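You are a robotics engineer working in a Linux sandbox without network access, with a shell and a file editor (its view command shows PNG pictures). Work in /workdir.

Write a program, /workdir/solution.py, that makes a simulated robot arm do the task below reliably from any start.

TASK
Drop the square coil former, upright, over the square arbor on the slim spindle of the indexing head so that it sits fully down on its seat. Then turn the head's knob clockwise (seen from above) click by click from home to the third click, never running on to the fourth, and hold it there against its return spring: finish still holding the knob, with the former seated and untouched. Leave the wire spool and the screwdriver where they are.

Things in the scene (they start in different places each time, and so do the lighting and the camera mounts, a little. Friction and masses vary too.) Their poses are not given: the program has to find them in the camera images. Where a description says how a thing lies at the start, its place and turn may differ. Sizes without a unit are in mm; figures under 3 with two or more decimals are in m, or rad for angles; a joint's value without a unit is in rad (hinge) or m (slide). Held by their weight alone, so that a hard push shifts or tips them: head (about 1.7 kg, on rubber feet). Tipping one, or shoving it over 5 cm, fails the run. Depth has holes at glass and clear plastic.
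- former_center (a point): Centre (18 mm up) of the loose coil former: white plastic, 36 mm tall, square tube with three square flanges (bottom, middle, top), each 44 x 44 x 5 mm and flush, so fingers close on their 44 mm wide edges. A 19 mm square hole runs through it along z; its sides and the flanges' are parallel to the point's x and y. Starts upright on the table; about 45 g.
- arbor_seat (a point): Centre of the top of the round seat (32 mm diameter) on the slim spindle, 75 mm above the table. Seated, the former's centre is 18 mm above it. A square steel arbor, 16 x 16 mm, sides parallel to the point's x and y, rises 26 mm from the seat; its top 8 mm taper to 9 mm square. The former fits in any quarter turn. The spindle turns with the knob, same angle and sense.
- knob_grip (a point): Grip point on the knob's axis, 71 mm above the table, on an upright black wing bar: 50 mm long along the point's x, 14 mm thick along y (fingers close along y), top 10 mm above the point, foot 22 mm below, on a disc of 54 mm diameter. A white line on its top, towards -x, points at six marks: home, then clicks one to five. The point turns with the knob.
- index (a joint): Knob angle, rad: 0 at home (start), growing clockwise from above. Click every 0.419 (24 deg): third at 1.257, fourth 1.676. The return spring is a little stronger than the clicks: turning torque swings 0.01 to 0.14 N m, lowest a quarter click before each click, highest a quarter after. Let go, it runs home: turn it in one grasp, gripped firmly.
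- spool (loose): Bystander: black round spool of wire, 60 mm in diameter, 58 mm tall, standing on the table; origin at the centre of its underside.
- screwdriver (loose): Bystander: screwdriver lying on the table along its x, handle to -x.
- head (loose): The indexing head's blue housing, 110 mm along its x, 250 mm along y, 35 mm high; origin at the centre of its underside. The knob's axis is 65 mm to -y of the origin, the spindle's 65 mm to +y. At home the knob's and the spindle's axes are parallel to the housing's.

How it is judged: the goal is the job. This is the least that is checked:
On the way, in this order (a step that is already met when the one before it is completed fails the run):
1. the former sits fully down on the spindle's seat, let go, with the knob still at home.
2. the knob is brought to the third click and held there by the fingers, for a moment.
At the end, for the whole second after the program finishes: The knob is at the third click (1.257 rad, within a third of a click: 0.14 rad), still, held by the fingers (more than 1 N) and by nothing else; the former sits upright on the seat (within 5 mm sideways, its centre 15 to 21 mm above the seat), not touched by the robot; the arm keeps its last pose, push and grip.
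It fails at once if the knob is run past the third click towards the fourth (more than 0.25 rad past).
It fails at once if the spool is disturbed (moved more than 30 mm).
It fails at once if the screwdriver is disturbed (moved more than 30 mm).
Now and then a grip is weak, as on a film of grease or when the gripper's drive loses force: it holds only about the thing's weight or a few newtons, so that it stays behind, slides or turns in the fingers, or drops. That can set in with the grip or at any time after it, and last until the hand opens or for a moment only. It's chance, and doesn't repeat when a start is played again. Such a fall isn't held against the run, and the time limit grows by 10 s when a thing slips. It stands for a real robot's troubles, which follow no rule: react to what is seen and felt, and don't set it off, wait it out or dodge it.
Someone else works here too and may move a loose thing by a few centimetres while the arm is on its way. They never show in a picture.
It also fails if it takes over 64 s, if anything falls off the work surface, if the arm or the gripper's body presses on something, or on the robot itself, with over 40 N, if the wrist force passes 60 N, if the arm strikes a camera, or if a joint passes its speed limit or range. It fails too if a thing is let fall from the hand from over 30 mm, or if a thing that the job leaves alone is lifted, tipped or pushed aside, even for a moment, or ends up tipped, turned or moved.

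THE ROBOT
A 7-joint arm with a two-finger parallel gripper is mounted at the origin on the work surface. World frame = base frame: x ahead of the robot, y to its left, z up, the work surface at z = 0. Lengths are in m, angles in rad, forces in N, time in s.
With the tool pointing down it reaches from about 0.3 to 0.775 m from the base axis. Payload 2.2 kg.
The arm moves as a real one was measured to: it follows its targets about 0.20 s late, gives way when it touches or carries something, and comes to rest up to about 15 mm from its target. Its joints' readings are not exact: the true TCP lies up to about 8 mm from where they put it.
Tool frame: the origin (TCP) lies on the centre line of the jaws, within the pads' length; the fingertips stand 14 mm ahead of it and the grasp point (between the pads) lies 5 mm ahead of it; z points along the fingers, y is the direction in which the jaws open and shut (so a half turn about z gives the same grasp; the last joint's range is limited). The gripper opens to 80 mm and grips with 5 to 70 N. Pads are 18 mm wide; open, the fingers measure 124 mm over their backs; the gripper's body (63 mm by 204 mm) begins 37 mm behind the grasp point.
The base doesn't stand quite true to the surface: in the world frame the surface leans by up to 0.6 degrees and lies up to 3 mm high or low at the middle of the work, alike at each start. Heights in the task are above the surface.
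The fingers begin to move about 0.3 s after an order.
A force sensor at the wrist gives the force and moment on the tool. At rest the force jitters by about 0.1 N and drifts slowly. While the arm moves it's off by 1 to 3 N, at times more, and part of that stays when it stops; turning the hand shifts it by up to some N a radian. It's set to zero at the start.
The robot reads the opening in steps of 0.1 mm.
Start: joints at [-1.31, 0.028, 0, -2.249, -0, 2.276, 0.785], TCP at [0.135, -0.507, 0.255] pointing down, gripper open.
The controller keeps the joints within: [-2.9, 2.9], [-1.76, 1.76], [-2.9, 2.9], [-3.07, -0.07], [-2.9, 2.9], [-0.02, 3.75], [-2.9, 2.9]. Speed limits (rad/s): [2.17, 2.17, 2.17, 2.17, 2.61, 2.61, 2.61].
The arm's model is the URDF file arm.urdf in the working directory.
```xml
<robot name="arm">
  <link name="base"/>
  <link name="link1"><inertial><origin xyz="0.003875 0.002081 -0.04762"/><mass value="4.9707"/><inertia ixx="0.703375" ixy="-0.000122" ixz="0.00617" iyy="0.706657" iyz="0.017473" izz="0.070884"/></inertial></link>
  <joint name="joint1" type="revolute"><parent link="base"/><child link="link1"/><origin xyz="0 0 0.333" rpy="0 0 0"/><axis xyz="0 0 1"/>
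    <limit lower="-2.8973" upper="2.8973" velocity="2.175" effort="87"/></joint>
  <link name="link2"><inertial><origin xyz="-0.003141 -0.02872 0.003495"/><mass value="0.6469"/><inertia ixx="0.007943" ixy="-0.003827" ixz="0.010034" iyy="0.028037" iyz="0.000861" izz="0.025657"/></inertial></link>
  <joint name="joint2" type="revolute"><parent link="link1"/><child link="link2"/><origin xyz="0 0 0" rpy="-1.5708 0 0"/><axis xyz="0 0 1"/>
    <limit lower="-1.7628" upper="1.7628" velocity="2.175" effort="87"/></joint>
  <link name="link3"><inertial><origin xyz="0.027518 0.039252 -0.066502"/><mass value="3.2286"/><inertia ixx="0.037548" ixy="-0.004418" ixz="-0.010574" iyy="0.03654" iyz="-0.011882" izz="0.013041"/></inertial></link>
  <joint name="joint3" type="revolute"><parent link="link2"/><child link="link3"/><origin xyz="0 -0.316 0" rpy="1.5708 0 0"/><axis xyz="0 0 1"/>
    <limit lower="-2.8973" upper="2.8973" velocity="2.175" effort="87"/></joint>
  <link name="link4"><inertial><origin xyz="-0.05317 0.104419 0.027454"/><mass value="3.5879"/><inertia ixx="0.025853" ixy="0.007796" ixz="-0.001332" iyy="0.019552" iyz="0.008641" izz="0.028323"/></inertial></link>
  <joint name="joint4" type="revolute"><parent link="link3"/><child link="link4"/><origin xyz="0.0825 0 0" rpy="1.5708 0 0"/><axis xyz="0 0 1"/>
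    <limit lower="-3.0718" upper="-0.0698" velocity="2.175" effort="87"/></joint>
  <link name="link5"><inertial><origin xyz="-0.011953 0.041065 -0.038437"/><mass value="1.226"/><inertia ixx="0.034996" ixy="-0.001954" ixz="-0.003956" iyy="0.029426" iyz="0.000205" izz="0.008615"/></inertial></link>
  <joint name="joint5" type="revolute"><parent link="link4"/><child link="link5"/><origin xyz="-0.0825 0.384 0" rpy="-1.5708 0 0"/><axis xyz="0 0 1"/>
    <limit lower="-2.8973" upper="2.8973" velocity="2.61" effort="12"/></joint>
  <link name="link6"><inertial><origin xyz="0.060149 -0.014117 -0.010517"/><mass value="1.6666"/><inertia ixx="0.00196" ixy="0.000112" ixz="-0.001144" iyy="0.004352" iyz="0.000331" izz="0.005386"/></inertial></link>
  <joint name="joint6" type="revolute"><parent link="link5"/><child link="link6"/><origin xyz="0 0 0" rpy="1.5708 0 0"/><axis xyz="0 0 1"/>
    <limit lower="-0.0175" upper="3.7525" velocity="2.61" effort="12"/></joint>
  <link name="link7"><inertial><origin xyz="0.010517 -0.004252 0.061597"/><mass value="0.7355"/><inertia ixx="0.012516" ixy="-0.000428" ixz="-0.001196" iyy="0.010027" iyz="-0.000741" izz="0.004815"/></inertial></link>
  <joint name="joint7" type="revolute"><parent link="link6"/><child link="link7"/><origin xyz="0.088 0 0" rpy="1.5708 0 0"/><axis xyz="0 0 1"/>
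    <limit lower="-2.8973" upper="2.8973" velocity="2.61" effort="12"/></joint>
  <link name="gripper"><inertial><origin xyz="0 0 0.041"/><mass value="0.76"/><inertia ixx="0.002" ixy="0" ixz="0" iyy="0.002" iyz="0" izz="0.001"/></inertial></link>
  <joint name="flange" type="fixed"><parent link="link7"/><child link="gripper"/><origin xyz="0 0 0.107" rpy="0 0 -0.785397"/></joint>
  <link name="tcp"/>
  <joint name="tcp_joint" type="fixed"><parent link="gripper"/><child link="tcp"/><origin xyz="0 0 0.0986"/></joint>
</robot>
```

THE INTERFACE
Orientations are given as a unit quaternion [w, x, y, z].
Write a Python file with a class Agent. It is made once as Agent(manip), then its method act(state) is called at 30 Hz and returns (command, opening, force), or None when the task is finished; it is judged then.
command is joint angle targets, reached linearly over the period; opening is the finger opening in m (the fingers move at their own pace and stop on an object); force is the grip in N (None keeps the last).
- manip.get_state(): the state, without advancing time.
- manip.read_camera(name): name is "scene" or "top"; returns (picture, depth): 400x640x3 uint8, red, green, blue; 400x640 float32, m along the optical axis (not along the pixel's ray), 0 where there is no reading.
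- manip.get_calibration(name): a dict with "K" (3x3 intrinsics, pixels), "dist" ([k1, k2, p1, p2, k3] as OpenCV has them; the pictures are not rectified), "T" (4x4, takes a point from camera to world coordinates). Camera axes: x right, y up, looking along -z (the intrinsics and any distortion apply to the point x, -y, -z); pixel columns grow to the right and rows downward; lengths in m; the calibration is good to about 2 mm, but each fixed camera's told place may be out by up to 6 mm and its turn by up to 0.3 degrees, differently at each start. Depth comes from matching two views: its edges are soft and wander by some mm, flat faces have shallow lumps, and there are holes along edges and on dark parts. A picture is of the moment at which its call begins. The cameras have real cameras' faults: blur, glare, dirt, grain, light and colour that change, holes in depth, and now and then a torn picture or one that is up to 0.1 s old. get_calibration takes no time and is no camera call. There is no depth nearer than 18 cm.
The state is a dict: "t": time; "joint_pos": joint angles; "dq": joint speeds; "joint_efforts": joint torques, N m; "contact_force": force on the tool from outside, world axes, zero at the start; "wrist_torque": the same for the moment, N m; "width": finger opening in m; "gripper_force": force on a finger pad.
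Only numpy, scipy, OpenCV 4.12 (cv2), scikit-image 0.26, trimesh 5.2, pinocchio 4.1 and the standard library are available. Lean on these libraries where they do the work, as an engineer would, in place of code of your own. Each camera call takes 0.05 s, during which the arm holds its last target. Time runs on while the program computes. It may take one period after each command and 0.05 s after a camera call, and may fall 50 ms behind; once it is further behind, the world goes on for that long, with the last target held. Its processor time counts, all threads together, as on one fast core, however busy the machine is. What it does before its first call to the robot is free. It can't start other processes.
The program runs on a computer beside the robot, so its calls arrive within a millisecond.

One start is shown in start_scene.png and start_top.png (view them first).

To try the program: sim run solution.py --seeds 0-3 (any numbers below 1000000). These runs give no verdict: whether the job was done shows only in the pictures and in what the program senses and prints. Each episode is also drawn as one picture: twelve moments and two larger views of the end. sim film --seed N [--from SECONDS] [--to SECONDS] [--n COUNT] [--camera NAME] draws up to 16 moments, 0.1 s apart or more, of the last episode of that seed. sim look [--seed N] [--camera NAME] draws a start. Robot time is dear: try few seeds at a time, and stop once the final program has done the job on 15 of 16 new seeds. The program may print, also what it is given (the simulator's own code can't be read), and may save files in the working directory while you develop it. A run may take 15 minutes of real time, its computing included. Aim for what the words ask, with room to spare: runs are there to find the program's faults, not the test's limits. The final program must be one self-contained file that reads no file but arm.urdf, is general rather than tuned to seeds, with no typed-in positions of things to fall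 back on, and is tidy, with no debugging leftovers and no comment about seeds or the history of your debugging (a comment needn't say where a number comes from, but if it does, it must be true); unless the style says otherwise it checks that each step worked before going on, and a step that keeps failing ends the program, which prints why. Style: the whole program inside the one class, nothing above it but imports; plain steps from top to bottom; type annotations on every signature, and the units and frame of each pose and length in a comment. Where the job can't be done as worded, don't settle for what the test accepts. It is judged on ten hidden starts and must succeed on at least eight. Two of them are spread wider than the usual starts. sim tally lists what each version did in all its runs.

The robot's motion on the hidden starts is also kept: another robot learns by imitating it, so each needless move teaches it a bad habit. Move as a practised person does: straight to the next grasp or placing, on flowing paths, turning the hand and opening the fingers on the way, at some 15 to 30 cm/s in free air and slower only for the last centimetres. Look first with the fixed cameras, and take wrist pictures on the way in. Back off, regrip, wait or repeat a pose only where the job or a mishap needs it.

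View /workdir/start_scene.png

View /workdir/start_top.png

```bash
cd /workdir; ls -la; sim --help; sim run --help; sim look --help; sim film --help; nproc; python -V
```

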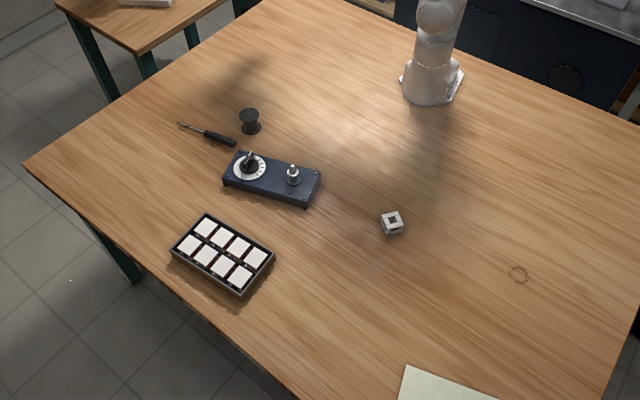

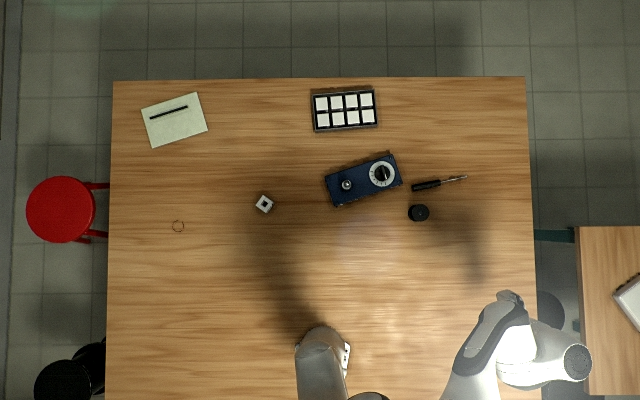

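```text
total 704
drwxr-xr-x  3 agent agent   4096 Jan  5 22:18 .
drwxr-xr-x 23 root  root    4096 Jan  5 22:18 ..
-rw-r--r--  1 agent agent   3571 Jan  1  1970 arm.urdf
drwxr-xr-x  2 agent agent   4096 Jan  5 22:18 pics
-rw-r--r--  1 agent agent 331256 Jan  1  1970 start_scene.png
-rw-r--r--  1 agent agent 371806 Jan  1  1970 start_top.png
usage: sim [-h] {run,look,film,tally} ...

positional arguments:
  {run,look,film,tally}

options:
  -h, --help            show this help message and exit
usage: sim run [-h] [--seeds SEEDS] [--film] program

positional arguments:
  program

options:
  -h, --help     show this help message and exit
  --seeds SEEDS
  --film
usage: sim look [-h] [--seed SEED] [--camera CAMERA]

options:
  -h, --help       show this help message and exit
  --seed SEED
  --camera CAMERA
usage: sim film [-h] [--seed SEED] [--from START] [--to STOP] [--n N]
                [--camera CAMERA]

options:
  -h, --help       show this help message and exit
  --seed SEED
  --from START
  --to STOP
  --n N
  --camera CAMERA
4
Python 3.13.15
```

```bash
cd /workdir; mkdir -p data; cat > cap.py <<'E'
import numpy as np, pickle, os, time
class Agent:
    def __init__(s, m):
        s.m=m
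    def act(s, st):
        d={'st':st}
        for c in ('scene','top'):
            d[c]=[s.m.read_camera(c) for _ in range(5)]
            d[c+'_cal']=s.m.get_calibration(c)
        n='data/cap_%d.pkl'%time.time_ns()
        pickle.dump(d,open(n,'wb'))
        print(n, st, d['top_cal'], d['scene_cal'])
        return None
E
sim run cap.py --seeds 0-7; ls data pics
```

```text
seed 0: ran (1.8 s)
  peaks (forces smoothed over 0.04 s; joint_speed as a share of its limit): {'wrist_N': 0.04, 'joint_speed': 0.0}
  printed:
    data/cap_1799187587406723080.pkl {'t': 0.0, 'joint_pos': array([-1.31010189e+00,  2.81982011e-02,  1.03808923e-04, -2.24999180e+00,
           -1.75570127e-07,  2.27628226e+00,  7.85403728e-01]), 'dq': array([-1.26498728e-03, -6.41885432e-04, -8.20702893e-04, -5.40147519e-05,
            8.96757496e-04,  2.29125403e-03,  2.29468804e-04]), 'joint_efforts': array([-1.30116782e-01, -2.95050727e+01, -5.33012355e-02,  2.10605747e+01,
            4.72684160e-01,  2.32205101e+00,  1.09670888e-02]), 'contact_force': array([0., 0., 0.]), 'wrist_torque': array([-0.00390947, -0.00252879, -0.00588047]), 'gripper_force': 0.0, 'width': 0.080484} {'K': array([[360.09444444,   0.        , 323.37777778],
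           [  0.        , 359.63888889, 199.73888889],
           [  0.        ,   0.        ,   1.        ]]), 'dist': array([-0.0562 ,  0.06441,  0.0006 ,  0.00081, -0.02084]), 'T': array([[-0.00737641,  0.99596285, -0.08946284,  0.41236051],
           [-0.99994121, -0.00663555,  0.00857584, -0.01953529],
           [ 0.00794758,  0.08952084,  0.99595324,  1.22635052],
           [ 0.        ,  0.        ,  0.        ,  1.        ]])} {'K': array([[479.2,   0. , 321.4],
           [  0. , 479.2, 170.7],
           [  0. ,   0. ,   1. ]]), 'dist': array([ 0.16, -0.22,  0.  ,  0.  ,  0.  ]), 'T': array([[-6.30523494e-01, -6.21531916e-01,  4.64906658e-01,
             1.09438599e+00],
           [ 7.76170066e-01, -5.04602093e-01,  3.78069776e-01,
             4.70886072e-01],
           [-3.89559284e-04,  5.99228508e-01,  8.00577943e-01,
             1.08893205e+00],
           [ 0.00000000e+00,  0.00000000e+00,  0.00000000e+00,
             1.00000000e+00]])}
seed 1: ran (1.8 s)
  peaks (forces smoothed over 0.04 s; joint_speed as a share of its limit): {'wrist_N': 0.04, 'joint_speed': 0.0}
  printed:
    data/cap_1799187586246505054.pkl {'t': 0.0, 'joint_pos': array([-1.31009951e+00,  2.82003830e-02,  1.00488568e-04, -2.24999417e+00,
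            4.97000386e-07,  2.27628855e+00,  7.85399022e-01]), 'dq': array([-0.00108031, -0.00017288,  0.00158872,  0.0010385 ,  0.00105528,
            0.00133266,  0.00059128]), 'joint_efforts': array([-1.25679442e-01, -2.94720547e+01, -3.74282676e-02,  2.10998790e+01,
            5.02096197e-01,  2.33473224e+00,  1.04501154e-02]), 'contact_force': array([0., 0., 0.]), 'wrist_torque': array([ 0.00580291, -0.01327678,  0.00392807]), 'gripper_force': 0.0, 'width': 0.080484} {'K': array([[360.09444444,   0.        , 323.37777778],
           [  0.        , 359.63888889, 199.73888889],
           [  0.        ,   0.        ,   1.        ]]), 'dist': array([-0.0562 ,  0.06441,  0.0006 ,  0.00081, -0.02084]), 'T': array([[-0.0201171 ,  0.99488638, -0.09897673,  0.39474165],
           [-0.9997926 , -0.019704  ,  0.00514949, -0.00883744],
           [ 0.00317292,  0.09905979,  0.99507642,  1.24725195],
           [ 0.        ,  0.        ,  0.        ,  1.        ]])} {'K': array([[479.2,   0. , 321.4],
           [  0. , 479.2, 170.7],
           [  0. ,   0. ,   1. ]]), 'dist': array([ 0.16, -0.22,  0.  ,  0.  ,  0.  ]), 'T': array([[-0.60442557, -0.63751344,  0.47775135,  1.09738541],
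           [ 0.79665799, -0.48186888,  0.36488139,  0.44924356],
           [-0.00240328,  0.60114807,  0.79913404,  1.05070163],
           [ 0.        ,  0.        ,  0.        ,  1.        ]])}
seed 2: ran (1.8 s)
  peaks (forces smoothed over 0.04 s; joint_speed as a share of its limit): {'wrist_N': 0.04, 'joint_speed': 0.0}
  printed:
    data/cap_1799187586512671482.pkl {'t': 0.0, 'joint_pos': array([-1.31009631e+00,  2.82004645e-02,  1.02019857e-04, -2.24999203e+00,
           -2.09334444e-06,  2.27629046e+00,  7.85400609e-01]), 'dq': array([ 0.00078514,  0.00033099,  0.00098202, -0.0009747 ,  0.00089938,
            0.00068827,  0.0002009 ]), 'joint_efforts': array([-1.30712440e-01, -2.95023615e+01, -8.67763152e-02,  2.10602146e+01,
            4.81729800e-01,  2.32429190e+00, -2.47471243e-02]), 'contact_force': array([0., 0., 0.]), 'wrist_torque': array([ 0.00146144,  0.00762444, -0.00415256]), 'gripper_force': 0.0, 'width': 0.080484} {'K': array([[360.09444444,   0.        , 323.37777778],
           [  0.        , 359.63888889, 199.73888889],
           [  0.        ,   0.        ,   1.        ]]), 'dist': array([-0.0562 ,  0.06441,  0.0006 ,  0.00081, -0.02084]), 'T': array([[ 0.01442298,  0.99540938, -0.09461581,  0.4061426 ],
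           [-0.99939469,  0.01734704,  0.03015519,  0.00814946],
           [ 0.03165806,  0.09412361,  0.99505704,  1.25252139],
           [ 0.        ,  0.        ,  0.        ,  1.        ]])} {'K': array([[479.2,   0. , 321.4],
           [  0. , 479.2, 170.7],
           [  0. ,   0. ,   1. ]]), 'dist': array([ 0.16, -0.22,  0.  ,  0.  ,  0.  ]), 'T': array([[-0.62228431, -0.62939416,  0.46543015,  1.11377067],
           [ 0.78247772, -0.48331182,  0.39260451,  0.47695821],
           [-0.0221551 ,  0.60850035,  0.79324427,  1.07476883],
           [ 0.        ,  0.        ,  0.        ,  1.        ]])}
seed 3: ran (1.8 s)
  peaks (forces smoothed over 0.04 s; joint_speed as a share of its limit): {'wrist_N': 0.04, 'joint_speed': 0.0}
  printed:
    data/cap_1799187586791950507.pkl {'t': 0.0, 'joint_pos': array([-1.31009862e+00,  2.82000361e-02,  9.96418439e-05, -2.24999230e+00,
            3.70141784e-06,  2.27628730e+00,  7.85401360e-01]), 'dq': array([ 1.25932303e-04,  5.80238026e-04, -2.40277518e-05, -6.80656658e-04,
            2.87542322e-04, -3.94348913e-04,  3.62112760e-05]), 'joint_efforts': array([-9.71905389e-02, -2.94882617e+01, -6.95379687e-02,  2.10300608e+01,
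            4.80871392e-01,  2.34345639e+00,  1.73411182e-02]), 'contact_force': array([0., 0., 0.]), 'wrist_torque': array([-0.00386209, -0.005369  , -0.00821013]), 'gripper_force': 0.0, 'width': 0.080484} {'K': array([[360.09444444,   0.        , 323.37777778],
           [  0.        , 359.63888889, 199.73888889],
           [  0.        ,   0.        ,   1.        ]]), 'dist': array([-0.0562 ,  0.06441,  0.0006 ,  0.00081, -0.02084]), 'T': array([[ 0.02342666,  0.99762685, -0.06474455,  0.41916696],
           [-0.99972259,  0.02321972, -0.00394703, -0.00864285],
           [-0.00243431,  0.06481905,  0.99789406,  1.25360209],
           [ 0.        ,  0.        ,  0.        ,  1.        ]])} {'K': array([[479.2,   0. , 321.4],
           [  0. , 479.2, 170.7],
           [  0. ,   0. ,   1. ]]), 'dist': array([ 0.16, -0.22,  0.  ,  0.  ,  0.  ]), 'T': array([[-0.62042889, -0.63021343,  0.46679656,  1.1129874 ],
           [ 0.78414064, -0.48798195,  0.38340198,  0.46152535],
           [-0.01383678,  0.60390782,  0.79693406,  1.07613172],
           [ 0.        ,  0.        ,  0.        ,  1.        ]])}
seed 4: ran (1.8 s)
  peaks (forces smoothed over 0.04 s; joint_speed as a share of its limit): {'wrist_N': 0.04, 'joint_speed': 0.0}
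  printed:
    data/cap_1799187597736665706.pkl {'t': 0.0, 'joint_pos': array([-1.31009895e+00,  2.82004833e-02,  1.01347536e-04, -2.24999039e+00,
            9.93651772e-07,  2.27628714e+00,  7.85396193e-01]), 'dq': array([-3.67239712e-04, -6.79670531e-04, -3.54583038e-04,  2.43827096e-04,
            7.71896005e-04,  1.21080242e-04,  3.29368943e-05]), 'joint_efforts': array([ -0.11886335, -29.52908317,  -0.08160383,  21.06626969,
             0.46585108,   2.36775945,  -0.03274574]), 'contact_force': array([0., 0., 0.]), 'wrist_torque': array([ 0.01524964, -0.01095293,  0.01637637]), 'gripper_force': 0.0, 'width': 0.080484} {'K': array([[360.09444444,   0.        , 323.37777778],
           [  0.        , 359.63888889, 199.73888889],
           [  0.        ,   0.        ,   1.        ]]), 'dist': array([-0.0562 ,  0.06441,  0.0006 ,  0.00081, -0.02084]), 'T': array([[ 0.01208963,  0.99468889, -0.10221474,  0.39577927],
           [-0.99989032,  0.01115125, -0.00974694, -0.02191985],
           [-0.00855535,  0.10232137,  0.9947146 ,  1.25072464],
           [ 0.        ,  0.        ,  0.        ,  1.        ]])} {'K': array([[479.2,   0. , 321.4],
           [  0. , 479.2, 170.7],
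           [  0. ,   0. ,   1. ]]), 'dist': array([ 0.16, -0.22,  0.  ,  0.  ,  0.  ]), 'T': array([[-0.60454   , -0.63146102,  0.48558045,  1.11056111],
           [ 0.79647914, -0.46972744,  0.3807586 ,  0.4866056 ],
           [-0.01234376,  0.6169385 ,  0.78691455,  1.07560923],
           [ 0.        ,  0.        ,  0.        ,  1.        ]])}
seed 5: ran (1.8 s)
  peaks (forces smoothed over 0.04 s; joint_speed as a share of its limit): {'wrist_N': 0.04, 'joint_speed': 0.0}
  printed:
    data/cap_1799187597292419392.pkl {'t': 0.0, 'joint_pos': array([-1.31009844e+00,  2.81979587e-02,  1.00728454e-04, -2.24999593e+00,
            1.44593861e-06,  2.27628414e+00,  7.85395472e-01]), 'dq': array([-6.21530926e-04, -1.23831837e-03,  6.09226036e-04, -7.37015826e-05,
            8.44204641e-04, -1.21873087e-03, -6.99265405e-04]), 'joint_efforts': array([-1.05091613e-01, -2.95371027e+01, -5.13422842e-02,  2.10148628e+01,
            4.59892903e-01,  2.31609192e+00,  2.44412452e-02]), 'contact_force': array([0., 0., 0.]), 'wrist_torque': array([-0.00128877,  0.00344963,  0.00552979]), 'gripper_force': 0.0, 'width': 0.080484} {'K': array([[360.09444444,   0.        , 323.37777778],
           [  0.        , 359.63888889, 199.73888889],
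           [  0.        ,   0.        ,   1.        ]]), 'dist': array([-0.0562 ,  0.06441,  0.0006 ,  0.00081, -0.02084]), 'T': array([[-0.01630065,  0.99627831, -0.08463932,  0.40474305],
           [-0.99960173, -0.01428754,  0.0243361 ,  0.00295223],
           [ 0.02303624,  0.0850023 ,  0.99611442,  1.23829676],
           [ 0.        ,  0.        ,  0.        ,  1.        ]])} {'K': array([[479.2,   0. , 321.4],
           [  0. , 479.2, 170.7],
           [  0. ,   0. ,   1. ]]), 'dist': array([ 0.16, -0.22,  0.  ,  0.  ,  0.  ]), 'T': array([[-0.64821032, -0.60528517,  0.46201001,  1.10079334],
           [ 0.76143516, -0.52027606,  0.3866902 ,  0.45859718],
           [ 0.0063149 ,  0.60244724,  0.79813372,  1.07491313],
           [ 0.        ,  0.        ,  0.        ,  1.        ]])}
seed 6: ran (1.8 s)
  peaks (forces smoothed over 0.04 s; joint_speed as a share of its limit): {'wrist_N': 0.04, 'joint_speed': 0.0}
  printed:
    data/cap_1799187597564763374.pkl {'t': 0.0, 'joint_pos': array([-1.31010211e+00,  2.81975677e-02,  1.00642458e-04, -2.24999332e+00,
           -2.88458569e-06,  2.27629005e+00,  7.85399591e-01]), 'dq': array([ 8.11483301e-05, -7.78534321e-04, -1.77807481e-04,  3.37239296e-04,
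            5.44579870e-04,  4.39237157e-05,  1.52533699e-04]), 'joint_efforts': array([-9.08624613e-02, -2.94737657e+01, -5.18921369e-02,  2.10664978e+01,
            4.45303079e-01,  2.34121650e+00, -1.26024251e-02]), 'contact_force': array([0., 0., 0.]), 'wrist_torque': array([0.00670898, 0.00244147, 0.00311167]), 'gripper_force': 0.0, 'width': 0.080484} {'K': array([[360.09444444,   0.        , 323.37777778],
           [  0.        , 359.63888889, 199.73888889],
           [  0.        ,   0.        ,   1.        ]]), 'dist': array([-0.0562 ,  0.06441,  0.0006 ,  0.00081, -0.02084]), 'T': array([[ 0.01269337,  0.99721203, -0.07353258,  0.43189591],
           [-0.99988205,  0.01329448,  0.00769107, -0.02303029],
           [ 0.0086472 ,  0.07342628,  0.99726316,  1.24100693],
           [ 0.        ,  0.        ,  0.        ,  1.        ]])} {'K': array([[479.2,   0. , 321.4],
           [  0. , 479.2, 170.7],
           [  0. ,   0. ,   1. ]]), 'dist': array([ 0.16, -0.22,  0.  ,  0.  ,  0.  ]), 'T': array([[-0.61716836, -0.63450182,  0.46530706,  1.09608848],
           [ 0.78679476, -0.49197696,  0.37270991,  0.46504309],
           [-0.00756476,  0.59612592,  0.80285532,  1.08151698],
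           [ 0.        ,  0.        ,  0.        ,  1.        ]])}
seed 7: ran (1.8 s)
  peaks (forces smoothed over 0.04 s; joint_speed as a share of its limit): {'wrist_N': 0.04, 'joint_speed': 0.0}
  printed:
    data/cap_1799187597597947786.pkl {'t': 0.0, 'joint_pos': array([-1.31010123e+00,  2.82005645e-02,  1.00135164e-04, -2.24999684e+00,
            1.01284487e-06,  2.27628492e+00,  7.85399466e-01]), 'dq': array([ 5.50625769e-05, -8.00733049e-06,  1.26156116e-03, -7.77780901e-04,
            7.52914208e-04,  8.68121557e-04, -4.39983060e-04]), 'joint_efforts': array([-6.23670723e-02, -2.95252564e+01, -1.06806206e-01,  2.10970525e+01,
            4.63423412e-01,  2.28655327e+00,  1.33938437e-02]), 'contact_force': array([0., 0., 0.]), 'wrist_torque': array([-0.00818948,  0.00548437,  0.01485751]), 'gripper_force': 0.0, 'width': 0.080484} {'K': array([[360.09444444,   0.        , 323.37777778],
           [  0.        , 359.63888889, 199.73888889],
           [  0.        ,   0.        ,   1.        ]]), 'dist': array([-0.0562 ,  0.06441,  0.0006 ,  0.00081, -0.02084]), 'T': array([[ 0.02987156,  0.99436727, -0.10169282,  0.39162379],
           [-0.9995255 ,  0.02895084, -0.01051809, -0.01835986],
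           [-0.00751475,  0.10195876,  0.99476024,  1.23130778],
           [ 0.        ,  0.        ,  0.        ,  1.        ]])} {'K': array([[479.2,   0. , 321.4],
           [  0. , 479.2, 170.7],
           [  0. ,   0. ,   1. ]]), 'dist': array([ 0.16, -0.22,  0.  ,  0.  ,  0.  ]), 'T': array([[-0.61675502, -0.63382699,  0.46677252,  1.08884471],
           [ 0.78683843, -0.47959885,  0.38842016,  0.45347196],
           [-0.02232762,  0.60683464,  0.79451444,  1.04996927],
           [ 0.        ,  0.        ,  0.        ,  1.        ]])}
8 run
data:
cap_1799187586246505054.pkl
cap_1799187586512671482.pkl
cap_1799187586791950507.pkl
cap_1799187587406723080.pkl
cap_1799187597292419392.pkl
cap_1799187597564763374.pkl
cap_1799187597597947786.pkl
cap_1799187597736665706.pkl

pics:
```

```bash
cd /workdir/data; mv cap_1799187587406723080.pkl s0.pkl; mv cap_1799187586246505054.pkl s1.pkl; mv cap_1799187586512671482.pkl s2.pkl; mv cap_1799187586791950507.pkl s3.pkl; mv cap_1799187597736665706.pkl s4.pkl; mv cap_1799187597292419392.pkl s5.pkl; mv cap_1799187597564763374.pkl s6.pkl; mv cap_1799187597597947786.pkl s7.pkl; cd ..
cat > v.py <<'E'
import numpy as np, pickle, cv2
D=[pickle.load(open(f'data/s{i}.pkl','rb')) for i in range(8)]
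for c in('top','scene'):
    ims=[d[c][0][0][...,::-1] for d in D]
    cv2.imwrite(f'pics/all_{c}.png',np.vstack([np.hstack(ims[i:i+2]) for i in range(0,8,2)]))
E
python v.py
```

View /workdir/pics/all_top.png

View /workdir/pics/all_scene.png

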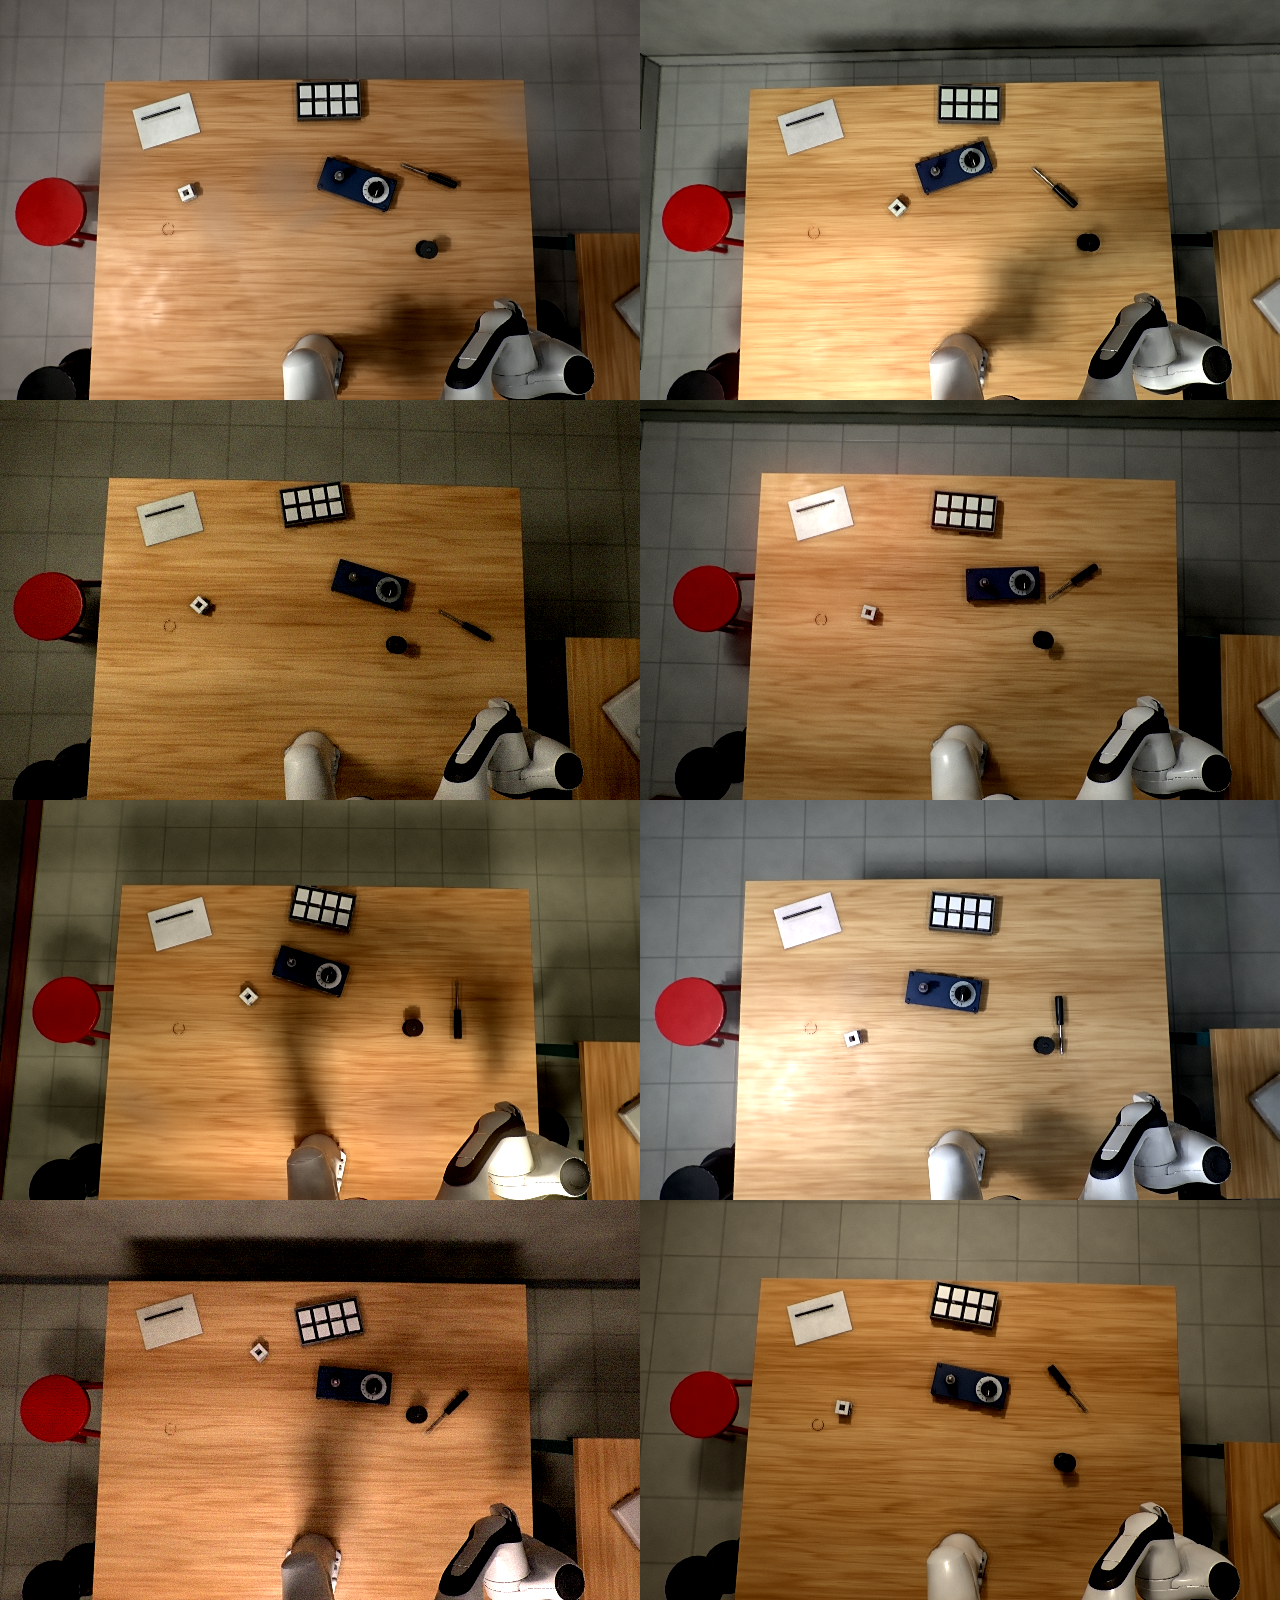

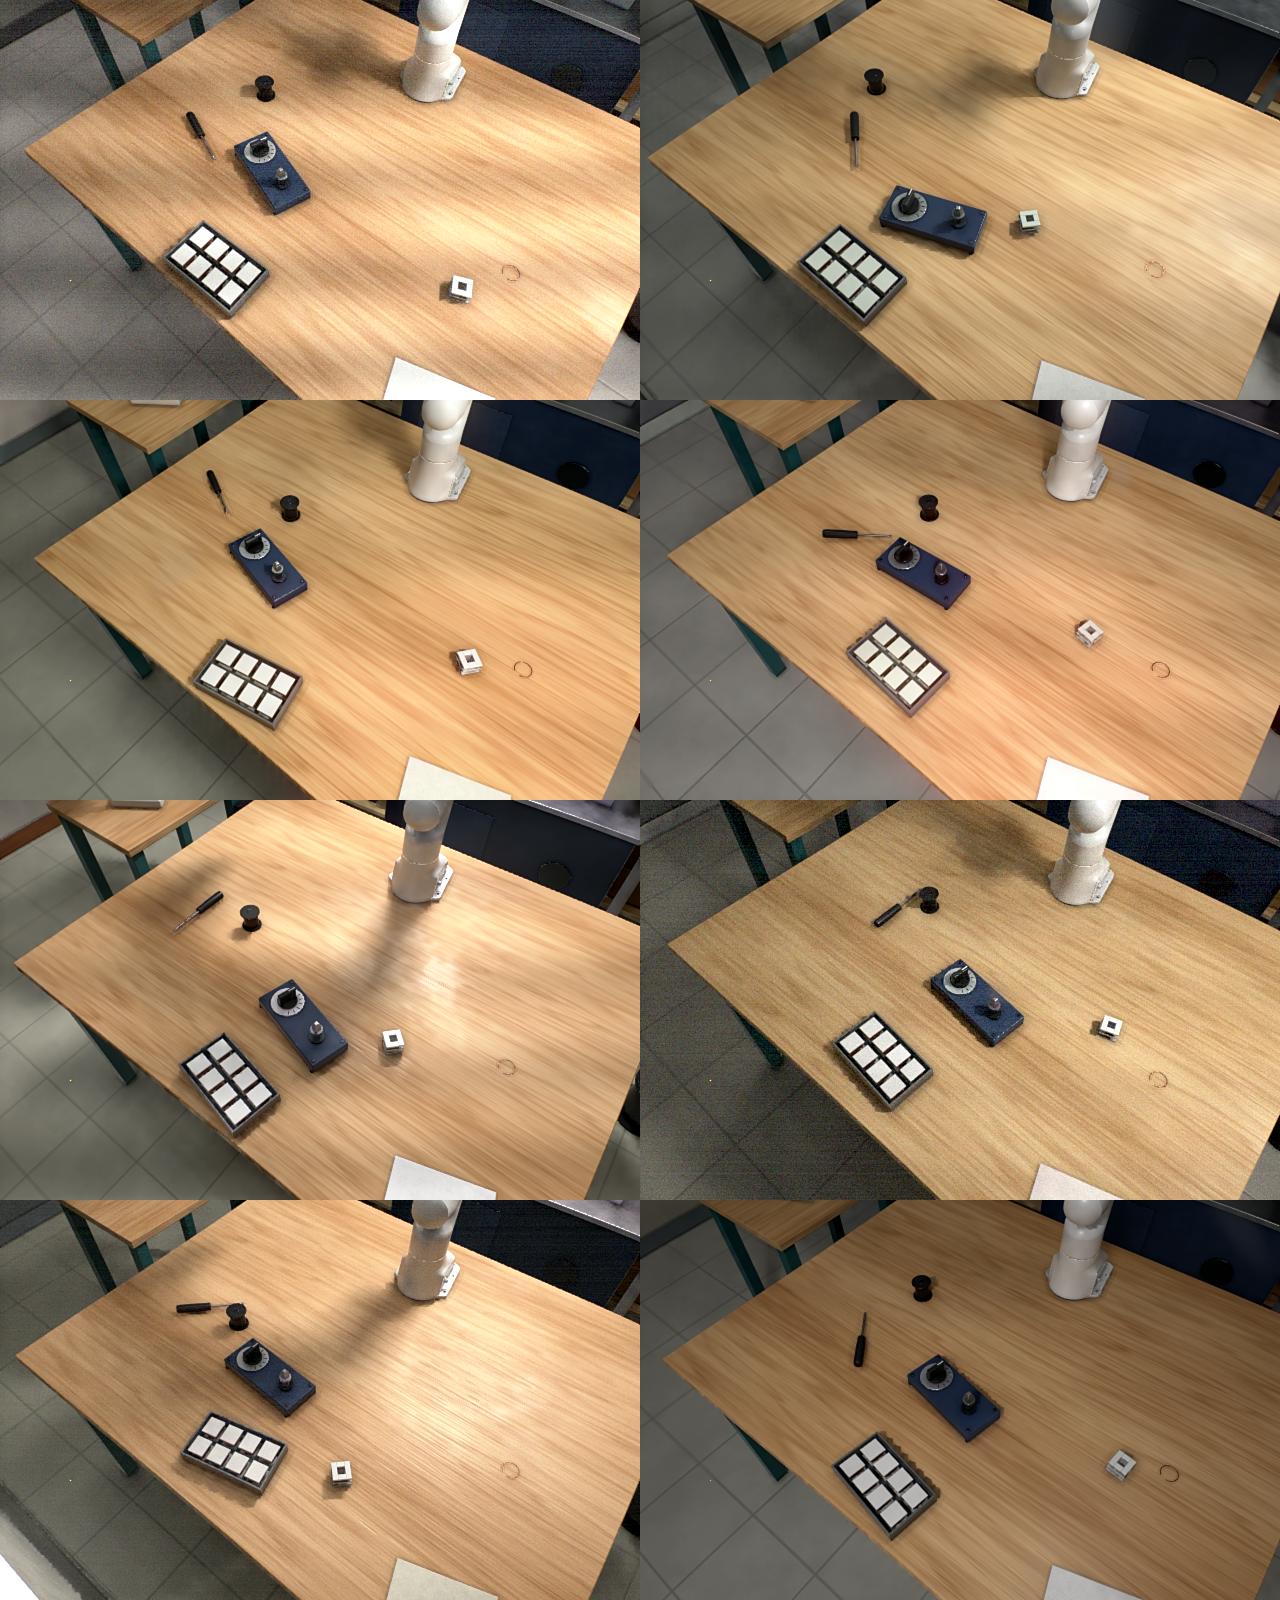

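```bash
cd /workdir; cat > u.py <<'E'
import numpy as np, pickle, cv2
def load(i): return pickle.load(open(f'data/s{i}.pkl','rb'))
def rays(cal):
    u,v=np.meshgrid(np.arange(640.),np.arange(400.))
    p=cv2.undistortPoints(np.stack([u,v],-1).reshape(-1,1,2),cal['K'],cal['dist']).reshape(400,640,2)
    return np.dstack([p[...,0],-p[...,1],-np.ones((400,640))])@cal['T'][:3,:3].T
def cloud(cal,d): return rays(cal)*d[...,None]+cal['T'][:3,3]
def proj(cal,P):
    c=(P.reshape(-1,3)-cal['T'][:3,3])@cal['T'][:3,:3]*[1,-1,-1]
    return cv2.projectPoints(c,np.zeros(3),np.zeros(3),cal['K'],cal['dist'])[0].reshape(P.shape[:-1]+(2,))
E
cat > v.py <<'E'
from u import *
rows=[]
for i in range(8):
    d=load(i); r=[]
    for c in('top','scene'):
        dep=d[c][0][1]; P=cloud(d[c+'_cal'],dep)
        m=(dep>0)&(abs(P[...,2])<.02)&(P[...,0]>.25)&(P[...,0]<.8)&(abs(P[...,1])<.5)
        Q=P[m]
        for k in range(3):
            A=np.c_[Q[:,0]-.5,Q[:,1],np.ones(len(Q))];co=np.linalg.lstsq(A,Q[:,2],rcond=None)[0];e=Q[:,2]-A@co;Q=Q[abs(e)<2.5*e.std()]
        print(i,c,np.degrees(co[:2]).round(2),(co[2]*1e3).round(1),(e.std()*1e3).round(2), np.std((d[c][1][1]-dep)[m&(d[c][1][1]>0)])*1e3)
        im=cv2.applyColorMap(np.clip((P[...,2]+.015)/.12*255,0,255).astype('u1'),cv2.COLORMAP_TURBO);im[dep==0]=0
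        r.append(im)
    rows.append(np.hstack(r))
cv2.imwrite('pics/a.png',np.vstack(rows[:3]))
d=load(5);o=[]
for c,b in(('top',(190,150)),('scene',(280,150))):
    for im in (d[c][0][0],np.mean([f[0] for f in d[c]],0).astype('u1')):
        o.append(cv2.resize(im[b[1]:b[1]+105,b[0]:b[0]+210,::-1],None,fx=4.5,fy=4.5,interpolation=cv2.INTER_CUBIC))
cv2.imwrite('pics/b.png',np.vstack([np.hstack(o[:2]),np.hstack(o[2:])]))
E
python v.py
```

View /workdir/pics/a.png

View /workdir/pics/b.png

```text
0 top [ 0.29 -0.24] 0.6 2.52 3.5479624
0 scene [ 0.06 -0.1 ] 4.5 2.47 3.8718736
1 top [ 0.26 -0.04] -3.9 2.62 3.6889212
1 scene [ 0.45 -0.15] -7.5 2.39 3.8058197
2 top [ 0.52 -0.31] 0.2 2.63 3.6860259
2 scene [ 0.4  -0.02] -7.1 2.46 3.9920905
3 top [ 0.33 -0.54] 3.2 2.61 3.6611774
3 scene [ 0.41 -0.42] -4.6 2.49 3.9332285
4 top [ 0.23 -0.36] -5.2 2.64 3.7319252
4 scene [ 0.21 -0.25] 1.7 2.45 3.9643939
5 top [ 0.33 -0.3 ] -4.3 2.6 3.657048
5 scene [ 0.2  -0.44] 2.1 2.42 3.8631294
6 top [ 0.37 -0.6 ] -3.8 2.61 3.6500752
6 scene [ 0.48 -0.33] 2.5 2.43 3.8831432
7 top [ 0.53 -0.38] -2.1 2.54 3.6052077
7 scene [ 0.15 -0.31] 0.5 2.33 3.7443097
```

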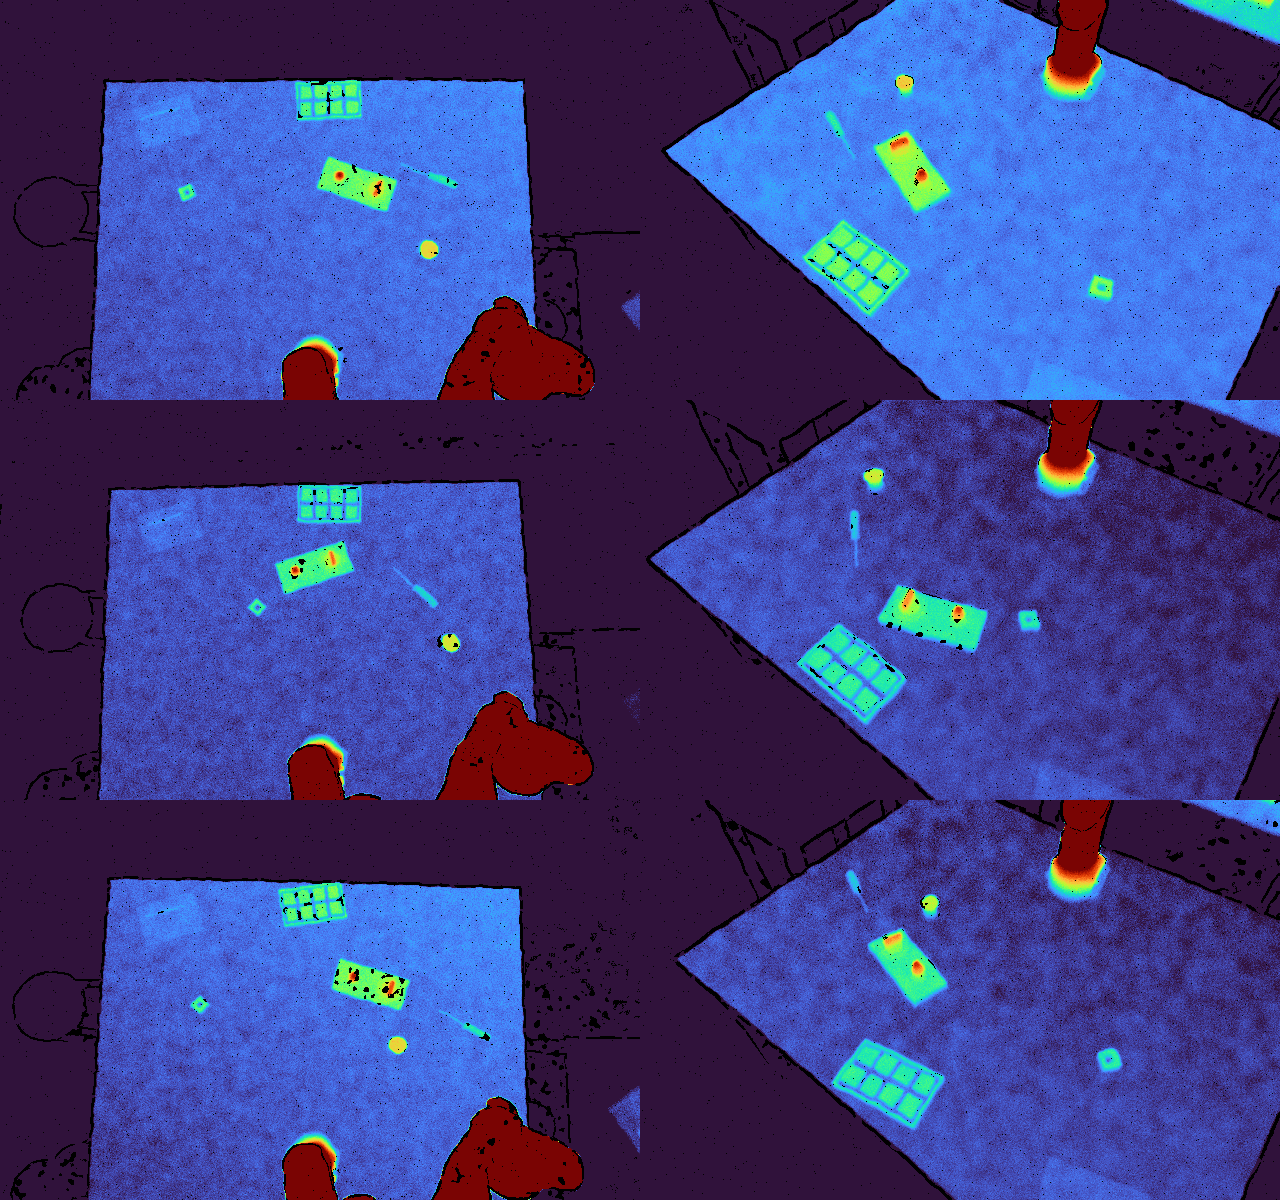

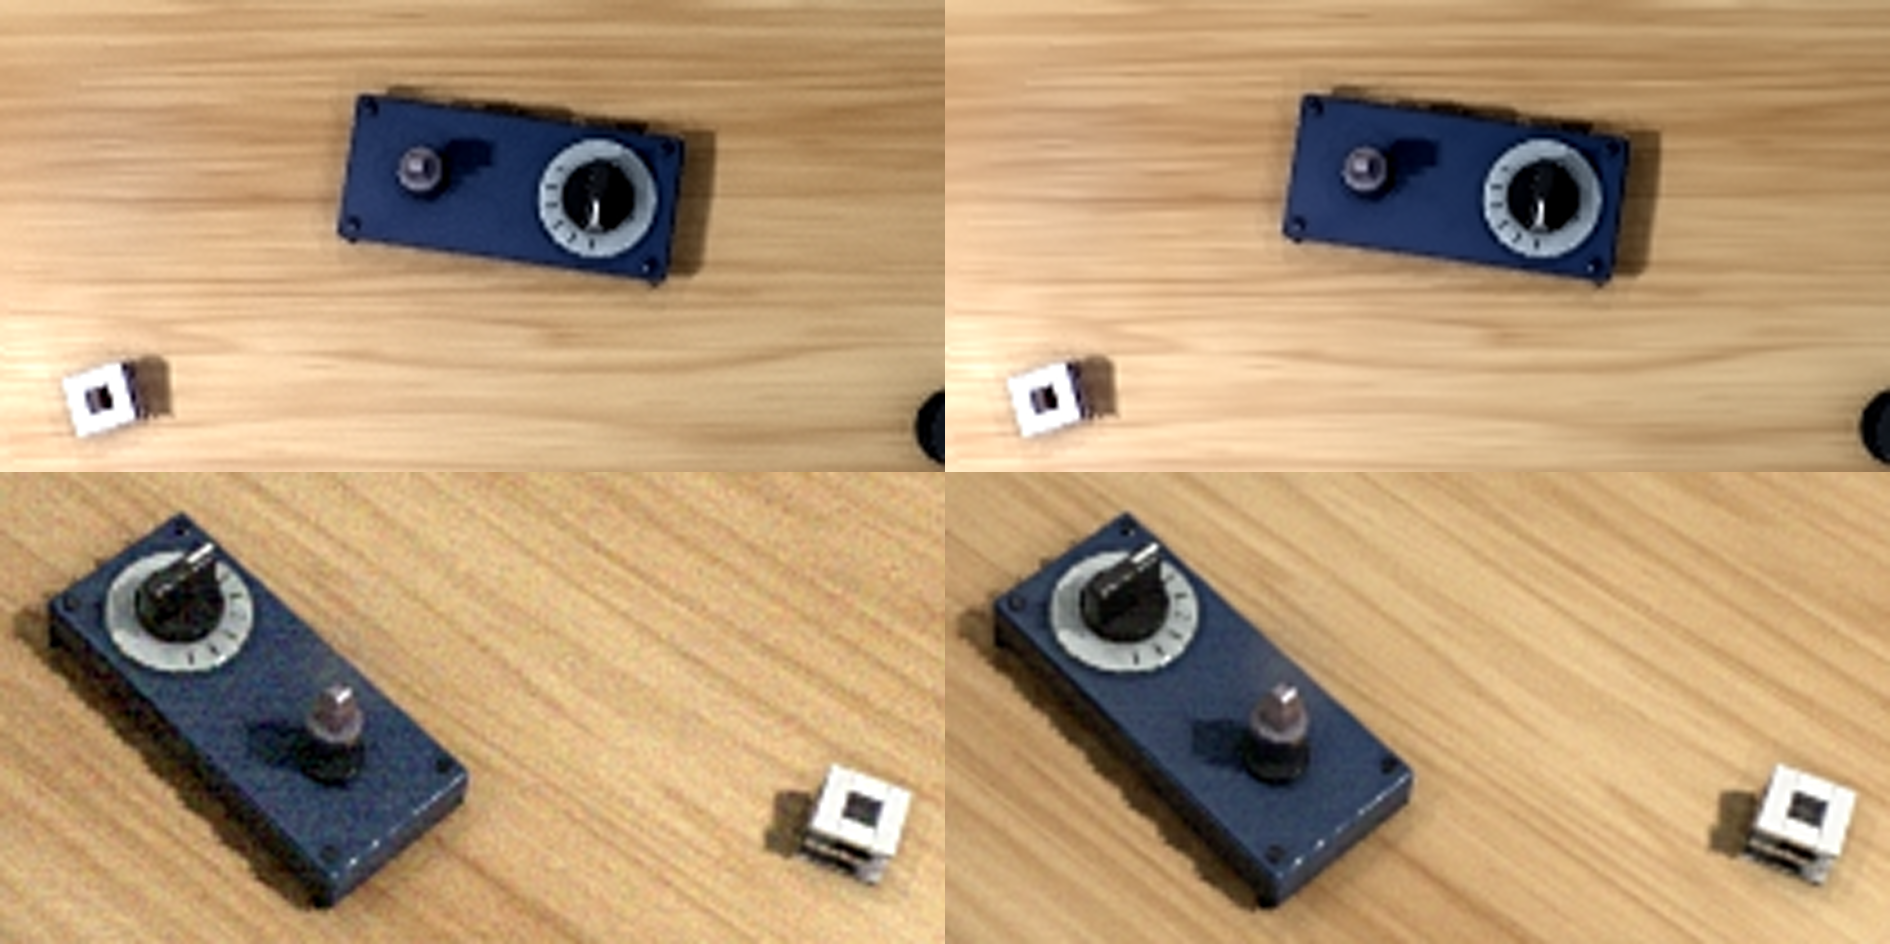

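```bash
cd /workdir; cat > p1.py <<'E'
import numpy as np, cv2
from u import rays, proj
def plane(P,dep):
    m=(dep>0)&(abs(P[...,2])<.02)&(P[...,0]>.25)&(P[...,0]<.8)&(abs(P[...,1])<.5)
    Q=P[m][::5]
    for k in range(3):
        A=np.c_[Q[:,0],Q[:,1],np.ones(len(Q))];co=np.linalg.lstsq(A,Q[:,2],rcond=None)[0];e=Q[:,2]-A@co;Q=Q[abs(e)<2.5*e.std()]
    return co
def coarse(cal,img,dep):
    P=rays(cal)*dep[...,None]+cal['T'][:3,3]; co=plane(P,dep)
    h=P[...,2]-P[...,:2]@co[:2]-co[2]
    m=((dep>0)&(h>.018)&(h<.12)).astype('u1')
    n,l=cv2.connectedComponents(cv2.morphologyEx(m,cv2.MORPH_CLOSE,np.ones((3,3))))
    out={'co':co}
    for k in range(1,n):
        s=(l==k)&(m>0)
        if s.sum()<60: continue
        c,(a,b),ang=cv2.minAreaRect(P[s][:,:2].astype('f4'));ang=np.radians(ang)
        if a>b: a,b,ang=b,a,ang+np.pi/2
        if np.hypot(*c)>.85 or c[0]<.1: continue
        if .035<a<=b<.06 and img[s].mean()>80: out['former']=np.r_[c,ang]
        if .1<a<.13 and .235<b<.275: out['head']=np.r_[c,(ang+np.pi/2)%np.pi-np.pi/2]
    return out
def rect(cal,img,co,pose,z,hx,hy,res=.0005):
    x,y=np.meshgrid(np.arange(-hx,hx+1e-9,res),np.arange(-hy,hy+1e-9,res),indexing='ij')
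    c,s=np.cos(pose[2]),np.sin(pose[2]);X=pose[0]+c*x-s*y;Y=pose[1]+s*x+c*y
    uv=proj(cal,np.dstack([X,Y,z+co[0]*X+co[1]*Y+co[2]])).astype('f4')
    return cv2.remap(img,uv,None,cv2.INTER_CUBIC)
if __name__=='__main__':
    from u import load
    R=[]
    for i in range(8):
        d=load(i);r=[]
        for c in('top','scene'):
            o=coarse(d[c+'_cal'],*d[c][0]);print(i,c,{k:v.round(4) for k,v in o.items()})
            r.append(rect(d[c+'_cal'],d[c][0][0],o['co'],o['head'],.035,.07,.14,.0007))
            r.append(rect(d[c+'_cal'],d[c][0][0],o['co'],o['former'],.036,.07,.06,.0007))
        R.append(np.hstack(r))
    cv2.imwrite('pics/a.png',np.vstack(R)[...,::-1])
E
python p1.py
```

View /workdir/pics/a.png

```text
0 top {'co': array([ 0.005 , -0.0042, -0.0019]), 'head': array([ 0.5743, -0.1421, -0.3422]), 'former': array([0.5499, 0.4341, 0.3967])}
0 scene {'co': array([ 0.0011, -0.0017,  0.004 ]), 'head': array([ 0.5593, -0.1458, -0.3435]), 'former': array([0.534 , 0.4303, 1.925 ])}
1 top {'co': array([ 0.0045, -0.0008, -0.0061]), 'head': array([0.6327, 0.0153, 0.3295]), 'former': array([0.4973, 0.2139, 2.3509])}
1 scene {'co': array([ 0.0079, -0.0025, -0.0115]), 'head': array([0.6353, 0.0059, 0.3138]), 'former': array([0.4982, 0.2035, 2.1884])}
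2 top {'co': array([ 0.0089, -0.0055, -0.0042]), 'head': array([ 0.5798, -0.1902, -0.2847]), 'former': array([0.4999, 0.3962, 2.3887])}
2 scene {'co': array([ 0.007 , -0.0004, -0.0106]), 'head': array([ 0.5648, -0.1878, -0.2888]), 'former': array([0.4838, 0.3982, 2.4019])}
3 top {'co': array([ 0.0058, -0.0094,  0.0002]), 'head': array([ 0.5585, -0.1362,  0.0615]), 'former': array([0.4504, 0.3238, 2.8684])}
3 scene {'co': array([ 0.007 , -0.0075, -0.0081]), 'head': array([ 0.5555, -0.1366,  0.0556]), 'former': array([0.4424, 0.3222, 1.4159])}
4 top {'co': array([ 0.0042, -0.0063, -0.0073]), 'head': array([ 0.6251,  0.0371, -0.2936]), 'former': array([0.5339, 0.2529, 0.8143])}
4 scene {'co': array([ 0.0033, -0.0043,  0.0001]), 'head': array([ 0.6221,  0.0354, -0.296 ]), 'former': array([0.5271, 0.2493, 2.3992])}
5 top {'co': array([ 0.006 , -0.0053, -0.0073]), 'head': array([ 0.5378,  0.0405, -0.1541]), 'former': array([0.3843, 0.3505, 0.2092])}
5 scene {'co': array([ 0.0033, -0.0076,  0.0004]), 'head': array([ 0.5369,  0.0365, -0.1479]), 'former': array([0.3792, 0.3423, 1.8243])}
6 top {'co': array([ 0.0064, -0.0105, -0.007 ]), 'former': array([0.685 , 0.192 , 2.3724]), 'head': array([ 0.5741, -0.1355, -0.1048])}
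6 scene {'co': array([ 0.0083, -0.0056, -0.0017]), 'head': array([ 0.5775, -0.1319, -0.0705]), 'former': array([0.6889, 0.1928, 2.3959])}
7 top {'co': array([ 0.0091, -0.0066, -0.0067]), 'head': array([ 0.5655, -0.0252, -0.2009]), 'former': array([0.4774, 0.4074, 3.0265])}
7 scene {'co': array([ 0.0027, -0.0054, -0.0008]), 'head': array([ 0.5587, -0.024 , -0.1846]), 'former': array([0.4706, 0.4089, 1.4645])}
```

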